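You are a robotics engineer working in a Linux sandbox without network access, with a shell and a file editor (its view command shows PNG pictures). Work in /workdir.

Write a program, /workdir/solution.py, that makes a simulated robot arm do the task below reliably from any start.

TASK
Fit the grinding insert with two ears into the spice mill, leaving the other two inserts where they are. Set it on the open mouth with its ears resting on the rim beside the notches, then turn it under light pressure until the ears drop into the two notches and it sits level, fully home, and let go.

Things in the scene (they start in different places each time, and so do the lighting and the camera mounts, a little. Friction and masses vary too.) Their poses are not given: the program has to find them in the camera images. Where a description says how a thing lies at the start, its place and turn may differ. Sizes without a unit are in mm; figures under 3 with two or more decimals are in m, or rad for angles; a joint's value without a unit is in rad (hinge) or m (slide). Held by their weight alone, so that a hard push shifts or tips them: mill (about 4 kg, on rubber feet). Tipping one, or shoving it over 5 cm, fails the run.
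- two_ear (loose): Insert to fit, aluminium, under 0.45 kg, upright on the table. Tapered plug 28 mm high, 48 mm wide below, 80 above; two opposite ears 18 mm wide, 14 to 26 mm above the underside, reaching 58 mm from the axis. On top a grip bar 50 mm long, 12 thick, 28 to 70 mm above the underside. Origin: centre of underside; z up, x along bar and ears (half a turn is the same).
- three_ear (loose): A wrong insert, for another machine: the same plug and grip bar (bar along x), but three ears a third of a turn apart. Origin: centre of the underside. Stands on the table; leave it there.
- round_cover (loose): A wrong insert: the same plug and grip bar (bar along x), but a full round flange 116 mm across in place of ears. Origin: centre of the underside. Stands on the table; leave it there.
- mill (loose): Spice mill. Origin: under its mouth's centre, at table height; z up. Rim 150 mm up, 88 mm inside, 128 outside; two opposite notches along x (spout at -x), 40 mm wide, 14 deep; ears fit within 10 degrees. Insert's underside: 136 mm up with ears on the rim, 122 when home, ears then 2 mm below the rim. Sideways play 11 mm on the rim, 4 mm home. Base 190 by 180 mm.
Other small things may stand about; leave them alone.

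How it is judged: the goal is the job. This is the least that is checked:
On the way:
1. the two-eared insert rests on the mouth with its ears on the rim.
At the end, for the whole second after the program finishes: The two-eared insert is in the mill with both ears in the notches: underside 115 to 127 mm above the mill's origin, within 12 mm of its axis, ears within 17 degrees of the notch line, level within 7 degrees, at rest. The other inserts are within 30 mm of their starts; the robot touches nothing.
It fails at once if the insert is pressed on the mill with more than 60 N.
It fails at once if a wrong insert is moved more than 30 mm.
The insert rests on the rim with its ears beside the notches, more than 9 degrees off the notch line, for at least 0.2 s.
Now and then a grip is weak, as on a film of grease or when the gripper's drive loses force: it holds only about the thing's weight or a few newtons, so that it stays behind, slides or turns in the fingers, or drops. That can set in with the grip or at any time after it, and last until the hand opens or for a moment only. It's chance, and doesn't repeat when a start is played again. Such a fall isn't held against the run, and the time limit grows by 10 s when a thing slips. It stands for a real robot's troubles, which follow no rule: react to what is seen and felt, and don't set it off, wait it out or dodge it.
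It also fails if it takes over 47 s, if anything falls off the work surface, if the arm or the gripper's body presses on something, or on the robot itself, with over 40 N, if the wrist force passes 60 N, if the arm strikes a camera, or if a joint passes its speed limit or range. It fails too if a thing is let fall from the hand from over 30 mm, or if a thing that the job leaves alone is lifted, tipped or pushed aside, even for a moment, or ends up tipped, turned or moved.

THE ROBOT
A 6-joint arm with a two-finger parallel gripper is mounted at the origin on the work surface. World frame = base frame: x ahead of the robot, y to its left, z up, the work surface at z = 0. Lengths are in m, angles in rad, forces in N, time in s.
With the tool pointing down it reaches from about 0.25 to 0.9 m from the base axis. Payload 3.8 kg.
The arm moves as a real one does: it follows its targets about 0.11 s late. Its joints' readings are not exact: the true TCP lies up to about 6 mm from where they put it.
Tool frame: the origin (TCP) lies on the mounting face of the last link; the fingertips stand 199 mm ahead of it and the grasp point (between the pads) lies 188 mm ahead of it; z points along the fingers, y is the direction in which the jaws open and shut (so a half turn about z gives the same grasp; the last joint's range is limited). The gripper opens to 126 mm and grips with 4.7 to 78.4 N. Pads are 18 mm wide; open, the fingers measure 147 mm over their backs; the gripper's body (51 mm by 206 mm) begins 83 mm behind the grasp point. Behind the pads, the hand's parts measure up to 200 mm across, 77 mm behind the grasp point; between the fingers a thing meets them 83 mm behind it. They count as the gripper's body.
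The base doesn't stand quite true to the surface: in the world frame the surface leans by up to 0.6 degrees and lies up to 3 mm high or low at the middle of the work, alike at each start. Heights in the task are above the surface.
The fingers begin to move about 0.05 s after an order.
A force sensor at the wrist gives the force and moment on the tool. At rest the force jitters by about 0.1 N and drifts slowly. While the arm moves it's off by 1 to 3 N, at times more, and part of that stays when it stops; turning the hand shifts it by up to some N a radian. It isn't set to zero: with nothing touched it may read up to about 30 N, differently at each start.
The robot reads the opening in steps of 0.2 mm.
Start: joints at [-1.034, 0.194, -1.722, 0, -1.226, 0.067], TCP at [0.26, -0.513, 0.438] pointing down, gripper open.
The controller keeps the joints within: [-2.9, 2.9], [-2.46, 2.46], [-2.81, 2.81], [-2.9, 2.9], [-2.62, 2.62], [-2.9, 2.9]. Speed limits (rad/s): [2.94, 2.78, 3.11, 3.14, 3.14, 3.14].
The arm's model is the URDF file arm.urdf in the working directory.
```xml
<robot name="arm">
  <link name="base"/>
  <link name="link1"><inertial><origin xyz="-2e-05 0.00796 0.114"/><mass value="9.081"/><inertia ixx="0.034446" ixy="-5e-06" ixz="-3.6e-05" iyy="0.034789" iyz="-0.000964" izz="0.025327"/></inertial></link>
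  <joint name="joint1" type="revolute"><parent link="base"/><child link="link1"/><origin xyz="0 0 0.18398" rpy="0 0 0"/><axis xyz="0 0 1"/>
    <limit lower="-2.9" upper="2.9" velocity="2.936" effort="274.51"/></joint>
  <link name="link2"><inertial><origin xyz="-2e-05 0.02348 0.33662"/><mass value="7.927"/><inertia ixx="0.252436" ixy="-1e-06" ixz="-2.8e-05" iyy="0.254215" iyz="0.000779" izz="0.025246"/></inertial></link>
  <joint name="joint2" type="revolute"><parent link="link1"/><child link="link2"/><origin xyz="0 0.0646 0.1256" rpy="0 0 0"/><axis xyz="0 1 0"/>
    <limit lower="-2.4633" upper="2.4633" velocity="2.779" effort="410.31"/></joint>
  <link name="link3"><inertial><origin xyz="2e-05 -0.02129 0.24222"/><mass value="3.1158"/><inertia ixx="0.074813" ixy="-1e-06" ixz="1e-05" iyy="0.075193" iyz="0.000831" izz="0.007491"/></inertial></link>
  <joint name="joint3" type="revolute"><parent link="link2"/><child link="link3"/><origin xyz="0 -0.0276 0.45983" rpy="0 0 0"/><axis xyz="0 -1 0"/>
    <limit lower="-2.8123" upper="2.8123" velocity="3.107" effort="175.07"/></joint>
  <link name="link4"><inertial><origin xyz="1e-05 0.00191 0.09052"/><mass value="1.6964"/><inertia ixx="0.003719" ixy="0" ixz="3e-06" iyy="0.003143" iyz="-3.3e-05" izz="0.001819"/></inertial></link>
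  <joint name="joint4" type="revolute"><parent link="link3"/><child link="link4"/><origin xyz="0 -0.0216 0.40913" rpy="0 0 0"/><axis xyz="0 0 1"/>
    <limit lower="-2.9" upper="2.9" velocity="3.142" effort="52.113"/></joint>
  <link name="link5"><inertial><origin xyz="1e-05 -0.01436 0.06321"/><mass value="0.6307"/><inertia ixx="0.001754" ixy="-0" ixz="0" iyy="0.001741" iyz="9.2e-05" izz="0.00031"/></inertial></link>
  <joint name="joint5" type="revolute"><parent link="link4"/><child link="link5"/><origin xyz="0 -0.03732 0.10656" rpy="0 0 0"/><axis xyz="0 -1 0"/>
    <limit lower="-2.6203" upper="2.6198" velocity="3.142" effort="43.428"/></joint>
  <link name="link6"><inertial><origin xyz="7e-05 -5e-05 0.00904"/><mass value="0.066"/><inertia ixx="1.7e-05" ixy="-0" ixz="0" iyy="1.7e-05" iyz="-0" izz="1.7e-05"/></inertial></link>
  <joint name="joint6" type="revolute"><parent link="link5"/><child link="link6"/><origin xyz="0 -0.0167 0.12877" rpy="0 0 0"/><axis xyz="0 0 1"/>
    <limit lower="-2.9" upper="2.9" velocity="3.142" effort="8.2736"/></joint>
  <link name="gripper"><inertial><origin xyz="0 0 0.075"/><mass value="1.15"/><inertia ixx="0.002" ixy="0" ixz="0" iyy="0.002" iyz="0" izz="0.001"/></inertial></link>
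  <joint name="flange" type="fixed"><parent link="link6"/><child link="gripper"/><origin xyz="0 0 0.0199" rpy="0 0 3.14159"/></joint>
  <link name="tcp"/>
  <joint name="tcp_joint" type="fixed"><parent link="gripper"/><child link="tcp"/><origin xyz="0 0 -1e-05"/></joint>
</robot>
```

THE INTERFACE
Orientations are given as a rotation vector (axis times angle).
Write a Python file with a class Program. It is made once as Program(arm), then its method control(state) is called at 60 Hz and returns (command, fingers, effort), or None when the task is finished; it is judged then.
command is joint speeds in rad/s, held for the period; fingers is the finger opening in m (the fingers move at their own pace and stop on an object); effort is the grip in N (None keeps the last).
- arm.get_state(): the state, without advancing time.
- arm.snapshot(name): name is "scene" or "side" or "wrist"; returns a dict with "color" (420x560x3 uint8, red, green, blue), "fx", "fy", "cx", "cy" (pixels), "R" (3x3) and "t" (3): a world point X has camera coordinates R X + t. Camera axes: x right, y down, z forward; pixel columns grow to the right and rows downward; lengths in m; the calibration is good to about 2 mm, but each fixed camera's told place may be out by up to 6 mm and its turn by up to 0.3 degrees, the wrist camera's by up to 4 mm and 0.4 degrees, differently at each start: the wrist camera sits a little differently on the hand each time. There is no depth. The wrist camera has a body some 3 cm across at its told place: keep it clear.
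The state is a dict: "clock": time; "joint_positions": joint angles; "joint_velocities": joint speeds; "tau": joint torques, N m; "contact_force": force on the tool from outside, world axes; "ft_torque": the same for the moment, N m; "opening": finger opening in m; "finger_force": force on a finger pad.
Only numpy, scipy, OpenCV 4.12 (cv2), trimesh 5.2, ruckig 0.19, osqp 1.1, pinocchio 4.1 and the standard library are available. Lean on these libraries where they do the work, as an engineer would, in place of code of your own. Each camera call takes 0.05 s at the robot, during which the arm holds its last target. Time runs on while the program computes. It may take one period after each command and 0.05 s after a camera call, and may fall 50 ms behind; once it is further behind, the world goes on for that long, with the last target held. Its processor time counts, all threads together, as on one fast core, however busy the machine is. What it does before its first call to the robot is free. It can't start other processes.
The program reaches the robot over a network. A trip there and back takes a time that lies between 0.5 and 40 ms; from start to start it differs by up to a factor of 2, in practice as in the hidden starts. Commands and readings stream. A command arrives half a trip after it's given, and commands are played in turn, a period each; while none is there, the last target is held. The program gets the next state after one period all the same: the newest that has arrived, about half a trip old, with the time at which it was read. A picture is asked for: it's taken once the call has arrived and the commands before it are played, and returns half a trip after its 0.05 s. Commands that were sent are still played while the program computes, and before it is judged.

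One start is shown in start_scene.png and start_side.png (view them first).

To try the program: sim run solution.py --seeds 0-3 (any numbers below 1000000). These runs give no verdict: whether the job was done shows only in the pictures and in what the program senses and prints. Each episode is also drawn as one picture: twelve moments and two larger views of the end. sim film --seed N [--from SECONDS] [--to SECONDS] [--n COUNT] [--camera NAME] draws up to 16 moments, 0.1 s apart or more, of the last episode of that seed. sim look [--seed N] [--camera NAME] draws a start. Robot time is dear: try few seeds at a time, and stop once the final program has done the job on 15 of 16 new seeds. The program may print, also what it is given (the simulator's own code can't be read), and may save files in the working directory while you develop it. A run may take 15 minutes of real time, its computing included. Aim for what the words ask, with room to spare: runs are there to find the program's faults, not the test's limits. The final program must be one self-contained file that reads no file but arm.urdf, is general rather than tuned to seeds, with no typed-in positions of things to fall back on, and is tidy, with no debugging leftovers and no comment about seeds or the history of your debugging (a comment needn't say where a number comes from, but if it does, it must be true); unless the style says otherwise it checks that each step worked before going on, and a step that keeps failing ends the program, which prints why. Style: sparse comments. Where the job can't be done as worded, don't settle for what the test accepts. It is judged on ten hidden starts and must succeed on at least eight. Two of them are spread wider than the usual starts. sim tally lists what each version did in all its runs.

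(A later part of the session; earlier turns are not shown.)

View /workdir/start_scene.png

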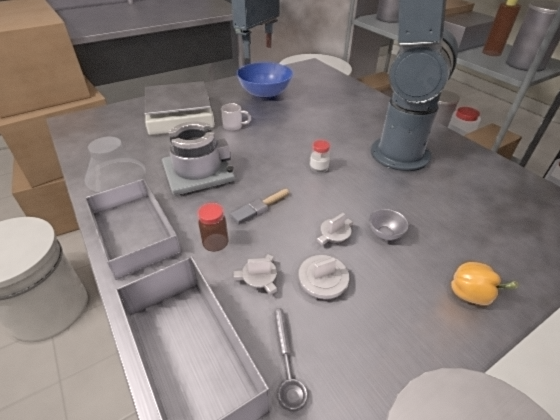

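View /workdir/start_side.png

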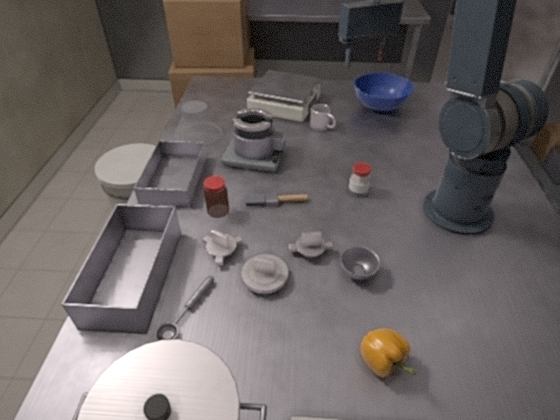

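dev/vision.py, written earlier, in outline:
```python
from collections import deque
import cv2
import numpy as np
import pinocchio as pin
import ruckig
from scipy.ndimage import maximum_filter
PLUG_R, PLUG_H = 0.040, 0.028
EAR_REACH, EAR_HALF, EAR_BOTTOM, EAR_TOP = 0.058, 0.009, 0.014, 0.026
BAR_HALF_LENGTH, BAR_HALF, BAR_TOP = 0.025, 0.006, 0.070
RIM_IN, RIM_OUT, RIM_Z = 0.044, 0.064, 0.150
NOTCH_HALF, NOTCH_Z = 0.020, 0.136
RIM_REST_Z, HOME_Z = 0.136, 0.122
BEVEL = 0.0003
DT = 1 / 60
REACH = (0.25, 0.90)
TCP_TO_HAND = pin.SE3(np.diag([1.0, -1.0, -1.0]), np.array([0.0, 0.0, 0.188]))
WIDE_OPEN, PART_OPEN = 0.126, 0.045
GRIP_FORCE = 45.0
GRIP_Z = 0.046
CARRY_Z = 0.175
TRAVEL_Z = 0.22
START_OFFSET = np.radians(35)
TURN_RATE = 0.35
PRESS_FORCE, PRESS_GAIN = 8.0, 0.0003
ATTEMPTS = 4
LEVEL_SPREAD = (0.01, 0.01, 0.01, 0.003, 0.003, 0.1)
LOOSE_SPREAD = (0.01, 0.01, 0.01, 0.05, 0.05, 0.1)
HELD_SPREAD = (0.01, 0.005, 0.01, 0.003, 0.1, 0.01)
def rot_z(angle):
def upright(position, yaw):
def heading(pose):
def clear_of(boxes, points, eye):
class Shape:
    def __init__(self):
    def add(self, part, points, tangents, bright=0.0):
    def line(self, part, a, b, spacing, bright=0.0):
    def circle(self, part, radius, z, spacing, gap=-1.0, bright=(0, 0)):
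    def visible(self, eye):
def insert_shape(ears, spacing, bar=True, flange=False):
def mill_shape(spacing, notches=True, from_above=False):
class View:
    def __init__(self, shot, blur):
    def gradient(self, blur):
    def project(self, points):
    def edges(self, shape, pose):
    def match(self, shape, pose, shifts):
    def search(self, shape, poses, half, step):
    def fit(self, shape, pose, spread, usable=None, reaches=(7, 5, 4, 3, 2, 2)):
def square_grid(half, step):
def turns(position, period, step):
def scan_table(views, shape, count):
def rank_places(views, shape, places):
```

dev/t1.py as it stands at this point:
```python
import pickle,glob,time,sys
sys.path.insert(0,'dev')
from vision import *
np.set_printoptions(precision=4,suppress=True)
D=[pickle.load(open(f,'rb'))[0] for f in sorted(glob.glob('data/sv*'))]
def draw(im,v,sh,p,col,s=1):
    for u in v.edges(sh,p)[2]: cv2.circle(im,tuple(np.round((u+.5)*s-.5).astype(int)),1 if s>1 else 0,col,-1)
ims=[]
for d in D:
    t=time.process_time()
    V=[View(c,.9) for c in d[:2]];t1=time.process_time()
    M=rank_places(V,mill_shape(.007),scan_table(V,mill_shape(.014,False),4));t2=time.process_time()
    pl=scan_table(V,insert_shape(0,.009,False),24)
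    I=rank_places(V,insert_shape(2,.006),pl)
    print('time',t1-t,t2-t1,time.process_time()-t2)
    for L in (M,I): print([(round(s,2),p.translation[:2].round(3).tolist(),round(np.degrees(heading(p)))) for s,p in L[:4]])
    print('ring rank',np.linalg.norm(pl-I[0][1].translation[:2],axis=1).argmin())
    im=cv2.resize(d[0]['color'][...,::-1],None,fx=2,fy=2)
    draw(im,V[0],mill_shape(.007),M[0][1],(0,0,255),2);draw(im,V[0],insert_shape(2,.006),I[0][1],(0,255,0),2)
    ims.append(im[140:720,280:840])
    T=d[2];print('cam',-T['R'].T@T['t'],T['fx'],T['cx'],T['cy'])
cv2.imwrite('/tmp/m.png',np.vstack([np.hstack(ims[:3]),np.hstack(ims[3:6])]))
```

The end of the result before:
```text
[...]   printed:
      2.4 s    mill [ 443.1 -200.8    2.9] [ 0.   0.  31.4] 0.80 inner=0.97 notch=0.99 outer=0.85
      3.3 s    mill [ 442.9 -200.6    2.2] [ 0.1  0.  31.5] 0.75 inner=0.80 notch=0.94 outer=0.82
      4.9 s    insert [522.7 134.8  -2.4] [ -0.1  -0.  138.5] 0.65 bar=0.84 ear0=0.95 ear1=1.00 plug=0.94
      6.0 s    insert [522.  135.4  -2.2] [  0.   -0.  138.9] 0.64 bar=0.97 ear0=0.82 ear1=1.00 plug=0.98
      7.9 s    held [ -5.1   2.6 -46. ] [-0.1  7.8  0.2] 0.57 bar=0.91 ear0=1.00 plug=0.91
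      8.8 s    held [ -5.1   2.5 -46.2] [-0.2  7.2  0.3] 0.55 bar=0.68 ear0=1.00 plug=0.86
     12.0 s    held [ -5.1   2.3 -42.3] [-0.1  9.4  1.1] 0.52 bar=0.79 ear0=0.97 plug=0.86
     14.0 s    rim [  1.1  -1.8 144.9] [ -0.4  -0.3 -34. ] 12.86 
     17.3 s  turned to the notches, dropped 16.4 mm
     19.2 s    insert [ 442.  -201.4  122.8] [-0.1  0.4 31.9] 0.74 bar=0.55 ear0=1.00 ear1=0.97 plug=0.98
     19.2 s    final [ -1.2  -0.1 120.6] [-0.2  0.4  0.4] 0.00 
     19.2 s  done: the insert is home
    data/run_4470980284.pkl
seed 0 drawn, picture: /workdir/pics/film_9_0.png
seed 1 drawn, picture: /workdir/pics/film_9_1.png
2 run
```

```bash
cd /workdir; cat > dev/show.py <<'E'
import pickle,sys
sys.path.insert(0,'dev')
from vision import *
ims=[]
for f in sys.argv[1:]:
    shots,log,dbg=pickle.load(open(f,'rb'))
    for n,k,H in dbg:
        if n not in('held','insert'): continue
        c=shots[k];v=View(c,1.6);p=pin.SE3(H)
        if n=='held':
            m=pin.buildModelFromUrdf('arm.urdf');d=m.createData();pin.framesForwardKinematics(m,d,np.array(c['state']['joint_positions']))
            p=d.oMf[m.getFrameId('tcp')]*TCP_TO_HAND*p
        im=c['color'][...,::-1].copy()
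        for u in v.edges(insert_shape(2,.003),p)[2]: cv2.circle(im,tuple(np.round(u).astype(int)),0,(0,0,255),-1)
        cv2.putText(im,f"{n} {c['state']['clock']:.1f}",(5,20),0,.6,(0,255,0),2)
        ims.append(im)
ims=ims[-12:]
while len(ims)%3: ims.append(ims[0]*0)
cv2.imwrite('/tmp/m.png',np.vstack([np.hstack(ims[i:i+3]) for i in range(0,len(ims),3)]))
E
cat > dev/tr.py <<'E'
import pickle,sys,numpy as np
np.set_printoptions(precision=1,suppress=True,linewidth=200)
shots,log,dbg=pickle.load(open(sys.argv[1],'rb'));a,b,n=float(sys.argv[2]),float(sys.argv[3]),int(sys.argv[4])
for st,h,p,F,fi in [l for l in log if a<=l[0]['clock']<=b][::n]:
    print(f"{st['clock']:.2f}",h[:3]*1e3,np.degrees(h[3:]),p*1e3,F,f"{st['opening']*1e3:.1f} {st['finger_force']:.1f}",np.array(st['ft_torque'])*100)
E
python3 dev/show.py data/run_4472502641.pkl data/run_4470980284.pkl; python3 dev/tr.py data/run_4472502641.pkl 13.4 19.5 5;  python3 dev/tr.py data/run_4472502641.pkl 6.8 12 10
```

View /tmp/m.png

View /workdir/pics/film_9_1.png

```text
13.41 [ 567.6 -184.2  199. ] [-67.8   2.9] [ 568.5 -184.5  200.9] [0.1 0.  0.1] 11.8 45.0 [41.1 -7.6 12.1]
13.49 [ 567.6 -184.2  198. ] [-67.8   2.9] [ 568.6 -184.5  200.4] [-0.4  0.1  0.3] 11.8 45.0 [42.  -8.3 13.2]
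13.57 [ 567.6 -184.2  197. ] [-67.8   2.9] [ 568.3 -184.5  199.7] [-0.3  0.1 -0. ] 11.8 45.0 [41.5 -7.8 12.6]
13.66 [ 567.6 -184.2  196. ] [-67.8   2.9] [ 568.3 -184.5  199.1] [-0.2 -0.2 -0.1] 11.8 45.0 [40.9 -7.5 12.8]
13.74 [ 567.6 -184.2  195. ] [-67.8   2.9] [ 568.4 -184.5  198.7] [-0.3 -0.1  0.1] 11.8 45.0 [41.2 -7.9 11.7]
13.82 [ 567.6 -184.2  194. ] [-67.8   2.9] [ 568.5 -184.6  197.8] [-0.5 -0.3  0.4] 11.8 45.0 [42.2 -8.1 13.2]
13.91 [ 567.6 -184.2  193. ] [-67.8   2.9] [ 568.4 -184.5  196.2] [-0.3 -0.1  0.2] 11.8 45.0 [41.8 -8.1 12.5]
13.99 [ 567.6 -184.2  192. ] [-67.8   2.9] [ 568.2 -184.5  194.7] [-0.9 -0.1  1. ] 11.8 45.0 [42.1 -6.9 11.8]
14.07 [ 567.6 -184.2  191. ] [-67.8   2.9] [ 568.2 -184.5  193.4] [-0.1  0.4  0.3] 11.8 45.0 [42.5 -7.1 12.4]
14.16 [ 567.6 -184.2  190. ] [-67.8   2.9] [ 568.2 -184.5  192.4] [-0.1  0.3  0. ] 11.8 45.0 [40.3 -8.5 12.5]
14.24 [ 567.6 -184.2  189. ] [-67.8   2.9] [ 568.2 -184.5  191.4] [0.  0.1 0.2] 11.8 45.0 [41.7 -8.5 12. ]
14.32 [ 567.6 -184.2  188. ] [-67.8   2.9] [ 568.2 -184.5  190.4] [-0.1  0.2  0.2] 11.8 45.0 [41.7 -8.6 12.6]
14.41 [ 567.6 -184.2  187. ] [-67.8   2.9] [ 568.2 -184.6  189.4] [ 0.  -0.2  0.2] 11.8 45.0 [40.2 -8.  11.5]
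14.49 [ 567.6 -184.2  186. ] [-67.8   2.9] [ 568.3 -184.2  188.3] [-0.1 -0.3  0.3] 11.8 45.0 [45.8 -9.6 12.7]
14.57 [ 567.6 -184.2  185. ] [-67.8   2.9] [ 568.3 -184.1  187.3] [-0.  -0.2  0.3] 11.8 45.0 [41.9 -7.6 11.9]
14.66 [ 567.6 -184.2  184. ] [-67.8   2.9] [ 568.3 -184.1  186.3] [-0.4 -0.1  0.7] 11.8 45.0 [43.  -5.4 13.1]
14.74 [ 567.6 -184.2  183.6] [-67.8   2.9] [ 568.5 -184.2  185.8] [-1.3  1.2  7.5] 11.8 45.0 [40.6  9.4  8.7]
14.82 [ 567.6 -184.2  183.7] [-67.8   2.9] [ 568.8 -184.3  185.6] [-1.8  1.7 10.9] 11.8 45.0 [35.9 17.7  7.6]
14.91 [ 567.6 -184.2  183.7] [-67.8   2.9] [ 568.8 -184.3  185.6] [-2.1  1.6 11.3] 11.8 45.0 [34.2 21.   7.4]
14.99 [ 567.6 -184.2  183.8] [-67.8   2.9] [ 568.8 -184.3  185.6] [-1.9  1.7 11.3] 11.8 45.0 [34.9 21.   5.8]
15.07 [ 567.6 -184.2  183.9] [-67.8   2.9] [ 568.8 -184.3  185.6] [-2.1  1.7 11.2] 11.8 45.0 [34.7 20.4  7.9]
15.16 [ 567.6 -184.2  184. ] [-67.8   2.9] [ 568.8 -184.3  185.6] [-2.1  1.7 11.2] 11.8 45.0 [33.5 20.7  7.9]
15.24 [ 567.6 -184.2  184.1] [-67.8   2.9] [ 568.8 -184.3  185.6] [-2.   1.7 11.3] 11.8 45.0 [34.8 22.1  6.7]
15.32 [ 567.6 -184.2  184.1] [-67.1   2.9] [ 568.8 -184.3  185.6] [-2.1  1.7 11.3] 11.8 45.0 [33.8 20.7  7.3]
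15.41 [ 567.6 -184.2  184.2] [-65.4   2.9] [ 568.8 -184.3  185.5] [-2.4  0.  11.2] 11.8 45.0 [-13.7  31.4   0.8]
15.49 [ 567.6 -184.2  184.3] [-63.8   2.9] [ 568.8 -184.4  185.5] [-2.3 -0.8 10.6] 11.8 45.0 [-22.2  26.2   1.8]
15.57 [ 567.6 -184.2  184.4] [-62.1   2.9] [ 568.8 -184.4  185.6] [-2.5 -1.5 10.5] 11.8 45.0 [-24.2  24.6   1.4]
15.66 [ 567.6 -184.2  184.5] [-60.4   2.9] [ 568.8 -184.3  185.2] [-2.  -0.8 13. ] 11.8 45.0 [-18.7  34.   -0.7]
15.74 [ 567.6 -184.2  184.6] [-58.8   2.9] [ 568.6 -184.3  184.6] [-2.1 -0.6 12.9] 11.8 45.0 [-23.9  31.9  -0.3]
15.82 [ 567.6 -184.2  184.7] [-57.1   2.9] [ 568.6 -184.3  184.3] [-2.6 -0.7 12.5] 11.8 45.0 [-30.4  28.8  -0.5]
15.91 [ 567.6 -184.2  184.8] [-55.4   2.9] [ 568.5 -184.3  184. ] [-2.4 -0.8 12.5] 11.8 45.0 [-34.5  26.   -1.3]
15.99 [ 567.6 -184.2  184.9] [-53.7   2.9] [ 568.5 -184.3  183.7] [-3.  -0.7 12.9] 11.8 45.0 [-36.5  30.6  -1.7]
16.07 [ 567.6 -184.2  185. ] [-52.1   2.9] [ 568.  -184.4  183.5] [-1.9 -1.7 13.6] 11.8 45.0 [-35.7  21.4  -1.1]
16.16 [ 567.6 -184.2  185.2] [-50.4   2.9] [ 567.4 -184.8  183.4] [-2.4 -1.1 14. ] 11.8 45.0 [-28.2   4.3  -0.4]
16.24 [ 567.6 -184.2  185.3] [-48.7   2.9] [ 567.2 -185.   183.5] [-2.5 -1.4 12.6] 11.8 45.0 [-31.6  24.6  -2. ]
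16.32 [ 567.6 -184.2  185.4] [-47.1   2.9] [ 567.1 -185.4  183.5] [-2.5 -1.4 11.7] 11.8 45.0 [-27.4  21.1  -2. ]
16.41 [ 567.6 -184.2  185.5] [-45.4   2.9] [ 566.9 -185.7  183.5] [-3.4 -1.6 11.7] 11.8 45.0 [-25.3  19.7  -1.5]
16.49 [ 567.6 -184.2  185.6] [-43.7   2.9] [ 566.7 -186.1  183.5] [-2.8 -0.9 11.1] 11.8 45.0 [-22.9  15.3  -2.7]
16.57 [ 567.6 -184.2  185.7] [-42.    2.9] [ 566.5 -186.4  183.5] [-2.9 -0.9 10.2] 11.8 45.0 [-21.5  12.   -1.8]
16.66 [ 567.6 -184.2  185.7] [-40.4   2.9] [ 566.5 -186.6  183.6] [-2.2 -1.1  9.5] 11.8 45.0 [-29.5   1.3  -2.5]
16.74 [ 567.6 -184.2  185.7] [-38.7   2.9] [ 566.6 -186.4  183.5] [-1.6 -0.6  7.9] 11.8 45.0 [-22.1  -8.4  -1.2]
16.82 [ 567.6 -184.2  185.5] [-37.    2.9] [ 566.5 -185.9  183. ] [-0.6  0.6  1.8] 11.8 45.0 [ 38.3 -10.5   6.1]
16.91 [ 567.6 -184.2  184.5] [-35.4   2.9] [ 566.6 -185.4  182.5] [ 0.1 -0.2  0.1] 11.8 45.0 [ 30.2 -12.4   5. ]
16.99 [ 567.6 -184.2  183.5] [-33.7   2.9] [ 566.5 -185.6  182. ] [-0.7 -0.4  0.1] 11.8 45.0 [ 28.2 -17.    5. ]
17.07 [ 567.6 -184.2  182.5] [-32.8   2.9] [ 566.4 -185.5  181.3] [-0.3 -0.6  0.7] 11.8 45.0 [ 30.  -17.2   3.3]
17.16 [ 567.6 -184.2  181.5] [-32.8   2.9] [ 566.2 -185.8  180.7] [-0.6  0.5  0.7] 11.8 45.0 [ 27.7 -16.8   4.1]
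17.24 [ 567.6 -184.2  180.5] [-32.8   2.9] [ 566.2 -185.7  180.2] [-0.4 -0.4 -0.1] 11.8 45.0 [ 28.7 -17.3   4. ]
17.32 [ 567.6 -184.2  179.5] [-32.8   2.9] [ 566.4 -185.1  179.7] [-0.9 -0.1 -0.1] 11.8 45.0 [ 29.6 -17.9   3.8]
17.41 [ 567.6 -184.2  178.5] [-32.8   2.9] [ 566.5 -184.5  179.3] [-0.4 -0.2 -0.2] 11.8 45.0 [ 30.3 -19.9   2.4]
17.49 [ 567.6 -184.2  177.5] [-32.8   2.9] [ 566.6 -184.   178.7] [-0.4  0.1 -0.3] 11.8 45.0 [ 30.2 -18.7   3.1]
17.57 [ 567.6 -184.2  176.5] [-32.8   2.9] [ 566.5 -183.8  178.2] [-0.7  0.1 -0.3] 11.8 45.0 [ 30.8 -20.1   3.9]
17.66 [ 567.6 -184.2  175.5] [-32.8   2.9] [ 566.8 -183.8  177.6] [-0.8  0.4 -0.2] 11.8 45.0 [ 30.9 -16.4   3.6]
17.74 [ 567.6 -184.2  174.5] [-32.8   2.9] [ 567.8 -184.1  177. ] [-1.1 -0.1 -0.1] 11.8 45.0 [ 31.3 -19.    3.9]
17.82 [ 567.6 -184.2  173.5] [-32.8   2.9] [ 568.5 -184.3  176.3] [-0.5 -0.1  0.1] 11.8 45.0 [ 31.9 -19.    3.4]
17.91 [ 567.6 -184.2  172.5] [-32.8   2.9] [ 569.1 -184.5  175.7] [-0.5  0.5 -0.1] 11.8 45.0 [ 31.7 -19.2   3.2]
17.99 [ 567.6 -184.2  171.5] [-32.8   2.9] [ 569.7 -184.7  175.1] [-0.8  0.4  0.3] 11.8 45.0 [ 30.4 -18.8   3.6]
18.07 [ 567.6 -184.2  170.5] [-32.8   2.9] [ 570.2 -184.9  174.5] [-0.6  0.1  0.2] 11.8 45.0 [ 31.5 -17.6   4.6]
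18.16 [ 567.6 -184.2  169.5] [-32.8   2.9] [ 570.6 -185.   173.7] [-0.6 -0.2  0.3] 11.8 45.0 [ 30.3 -19.9   4.4]
18.24 [ 567.6 -184.2  168.5] [-32.8   2.9] [ 570.  -184.8  172.2] [-1.  -0.7 -0.2] 11.8 45.0 [ 31.3 -17.9   4.1]
18.32 [ 567.6 -184.2  167.5] [-32.8   2.9] [ 569.1 -184.6  170.5] [-0.3 -0.2  0.4] 11.8 45.0 [ 30.8 -17.6   4.2]
18.41 [ 567.6 -184.2  167. ] [-32.8   2.9] [ 568.8 -184.5  169.5] [-1.7  1.3  8.2] 11.8 45.0 [ 43.7 -12.6   5.4]
18.49 [ 567.6 -184.2  167.2] [-32.8   2.9] [ 568.8 -184.6  169.4] [-2.8  1.8 14.7] 11.8 45.0 [50.7  4.2  4.8]
18.57 [ 567.6 -184.2  167.3] [-32.8   2.9] [ 568.8 -184.5  169.4] [-2.8  1.7 14.6] 11.8 45.0 [49.9  3.5  4.6]
18.66 [ 567.6 -184.2  167.5] [-32.8   2.9] [ 568.8 -184.5  169.4] [-2.8  1.7 14.5] 11.8 45.0 [50.3  4.2  5.2]
18.74 [ 567.6 -184.2  167.7] [-32.8   2.9] [ 568.8 -184.6  169.4] [-2.8  1.8 14.7] 11.8 45.0 [49.9  3.2  4.5]
18.82 [ 567.6 -184.2  167.7] [-32.8   2.9] [ 568.8 -184.6  169.4] [-2.6  1.6 14.6] 11.8 45.0 [50.   3.7  5. ]
18.91 [ 567.6 -184.2  167.7] [-32.8   2.9] [ 568.9 -184.6  169.2] [-0.5  0.1  2.6] 19.4 0.0 [ 33.6 -18.9   3.4]
18.99 [ 567.6 -184.2  167.7] [-32.8   2.9] [ 568.8 -184.5  169. ] [-0.5 -0.3  3. ] 36.0 0.0 [ 32.4 -16.5   3.4]
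19.07 [ 567.6 -184.2  167.7] [-32.8   2.9] [ 568.6 -184.5  168.9] [-0.6 -0.3  3. ] 43.4 0.0 [ 32.7 -16.2   3.6]
19.16 [ 567.6 -184.2  167.7] [-32.8   2.9] [ 568.5 -184.5  168.8] [-0.6 -0.3  3. ] 44.8 0.0 [ 33.5 -16.9   3.4]
19.24 [ 567.6 -184.2  168. ] [-32.8   2.9] [ 568.4 -184.4  168.7] [-0.5 -0.1  3. ] 45.0 0.0 [ 33.7 -15.4   3.4]
19.32 [ 567.6 -184.2  172.5] [-32.8   2.9] [ 568.4 -184.4  168.7] [-0.5 -0.1  2.9] 45.0 0.0 [ 33.1 -17.    3.2]
19.41 [ 567.6 -184.2  185.1] [-32.8   2.9] [ 568.4 -184.4  168.7] [-0.4 -0.   3. ] 45.0 0.0 [ 34.2 -19.3   4.5]
19.49 [ 567.6 -184.2  200.6] [-32.8   2.9] [ 564.4 -183.4  171.2] [-1.1 -0.2  0.5] 45.0 0.0 [ 34.1 -14.2   2.7]
6.80 [577.9 338.1  60.3] [-35.4   0. ] [581.7 338.   72.6] [ 0.7  1.  -0.2] 45.0 0.0 [41.6 -8.1  8.6]
6.97 [577.9 338.1  53.1] [-35.4   0. ] [579.8 336.8  57.8] [0.8 1.4 0.3] 45.0 0.0 [ 37.9 -10.2   7.3]
7.13 [577.9 338.1  50.1] [-35.4   0. ] [578.8 337.7  52.6] [0.7 1.7 0.3] 45.0 0.0 [41.3 -8.1  7.5]
7.30 [577.9 338.1  46.7] [-35.4   0. ] [579.2 338.8  50.8] [0.9 1.6 0.1] 45.0 0.0 [40.8 -8.6  6.5]
7.47 [577.9 338.1  44.7] [-35.4   0. ] [578.7 338.6  46.9] [0.7 1.9 0.1] 45.0 0.0 [40.5 -8.4  6.9]
7.63 [577.9 338.1  44.7] [-35.4   0. ] [578.4 338.4  45.3] [0.9 1.6 0.1] 17.1 0.0 [41.9 -8.6  7.7]
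7.86 [577.9 338.1  44.9] [-35.4   0. ] [578.4 338.4  45.3] [1.1 1.5 0.4] 11.8 45.0 [ 41.8 -12.8   8.7]
8.03 [577.9 338.1  51.9] [-35.4   0. ] [578.4 338.4  45.3] [1.2 1.5 0.4] 11.8 45.0 [ 42.5 -13.4   7.2]
8.19 [577.9 338.1  62.7] [-35.4   0. ] [576.1 336.9  48.8] [ 0.2  1.8 -3.5] 11.8 45.0 [38.4 -4.3  6.8]
8.36 [577.9 338.1  64.7] [-35.4   0. ] [576.1 336.9  60.9] [ 0.4  0.1 -1.7] 11.8 45.0 [39.9 -7.8  8. ]
8.53 [577.9 338.1  64.7] [-35.4   0. ] [578.1 338.3  65.1] [ 1.   1.8 -2.8] 11.8 45.0 [41.2 -8.5  7.6]
8.74 [577.9 338.1  64.8] [-35.4   0. ] [578.3 338.3  65.4] [ 1.   1.4 -3. ] 11.8 45.0 [40.  -7.8  8. ]
8.91 [577.9 338.1  72.3] [-35.4   0. ] [578.1 338.3  65.8] [ 0.9  1.3 -3.3] 11.8 45.0 [41.5 -9.4  7.2]
9.07 [577.9 338.1  96. ] [-35.4   0. ] [577.2 337.7  76.1] [ 0.2  0.8 -3.4] 11.8 45.0 [40.2 -8.3  6.8]
9.24 [577.9 338.1 134.5] [-35.4   0. ] [577.9 338.1 105.7] [ 0.3  0.9 -5. ] 11.8 45.0 [41.  -9.3  7.3]
9.41 [577.9 338.1 175.9] [-35.4   0. ] [578.5 338.5 146.9] [ 0.1  1.1 -1.5] 11.8 45.0 [40.6 -8.4  7.2]
9.57 [577.9 338.1 208.6] [-35.4   0. ] [579.  338.8 188.2] [ 1.8  1.3 -3.3] 11.8 45.0 [40.  -6.7  7.1]
9.74 [577.9 338.1 224.7] [-35.4   0. ] [579.5 339.2 217.8] [ 0.6  1.4 -2.4] 11.8 45.0 [39.9 -8.7  7.6]
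9.91 [577.9 338.1 226.9] [-35.4   0. ] [578.9 338.8 227.9] [ 0.5  1.6 -2.3] 11.8 45.0 [40.3 -7.5  7.7]
10.07 [577.8 332.5 226.9] [-35.7   0. ] [578.3 338.4 228. ] [ 0.8  1.5 -2.8] 11.8 45.0 [39.6 -8.5  6.9]
10.24 [577.4 308.7 226.9] [-37.2   0.1] [577.8 333.3 229.8] [-0.3  4.4 -2.2] 11.8 45.0 [ 63.7 -12.2   7.9]
10.41 [576.5 265.4 226.9] [-39.9   0.3] [576.2 301.1 228.4] [ 0.4  2.8 -3.2] 11.8 45.0 [ 54.6 -10.5   7.6]
10.57 [575.4 208.3 226.9] [-43.4   0.4] [575.8 251.  228.4] [ 2.1  1.4 -1.9] 11.8 45.0 [49.4 -9.5  8.4]
10.74 [574.3 149.9 226.9] [-47.    0.7] [574.9 191.8 229. ] [ 2.3 -0.2 -1.6] 11.8 45.0 [44.4 -7.3 10.9]
10.91 [573.1  91.6 226.9] [-50.7   0.9] [573.5 133.3 229.2] [ 2. -0. -3.] 11.8 45.0 [44.7 -8.7 10.2]
11.07 [572.   33.3 226.9] [-54.3   1.1] [572.2  75.1 229.2] [ 2.1  1.5 -3. ] 11.8 45.0 [44.2 -7.2 10.2]
11.24 [570.8 -25.1 226.9] [-57.9   1.3] [571.   16.9 229.3] [ 0.6  3.2 -3.3] 11.8 45.0 [45.6 -7.  10.9]
11.41 [569.7 -83.4 226.9] [-61.5   1.5] [569.2 -41.4 229.2] [ 1.8 -0.1 -3.8] 11.8 45.0 [ 45.5 -10.4  12. ]
11.57 [ 568.7 -135.4  226.9] [-64.8   1.6] [567.2 -99.1 230.5] [ 0.7  0.3 -3.3] 11.8 45.0 [ 41.7 -11.3  11.9]
11.74 [ 568.  -168.9  226.9] [-66.9   1.8] [ 566.4 -147.8  231. ] [ 1.5 -1.4 -1.6] 11.8 45.0 [35.3 -5.7 13.5]
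11.91 [ 567.8 -183.   226.9] [-67.7   1.8] [ 565.7 -176.4  230.5] [ 1.1 -0.6 -2.9] 11.8 45.0 [37.  -2.4 14.4]
```

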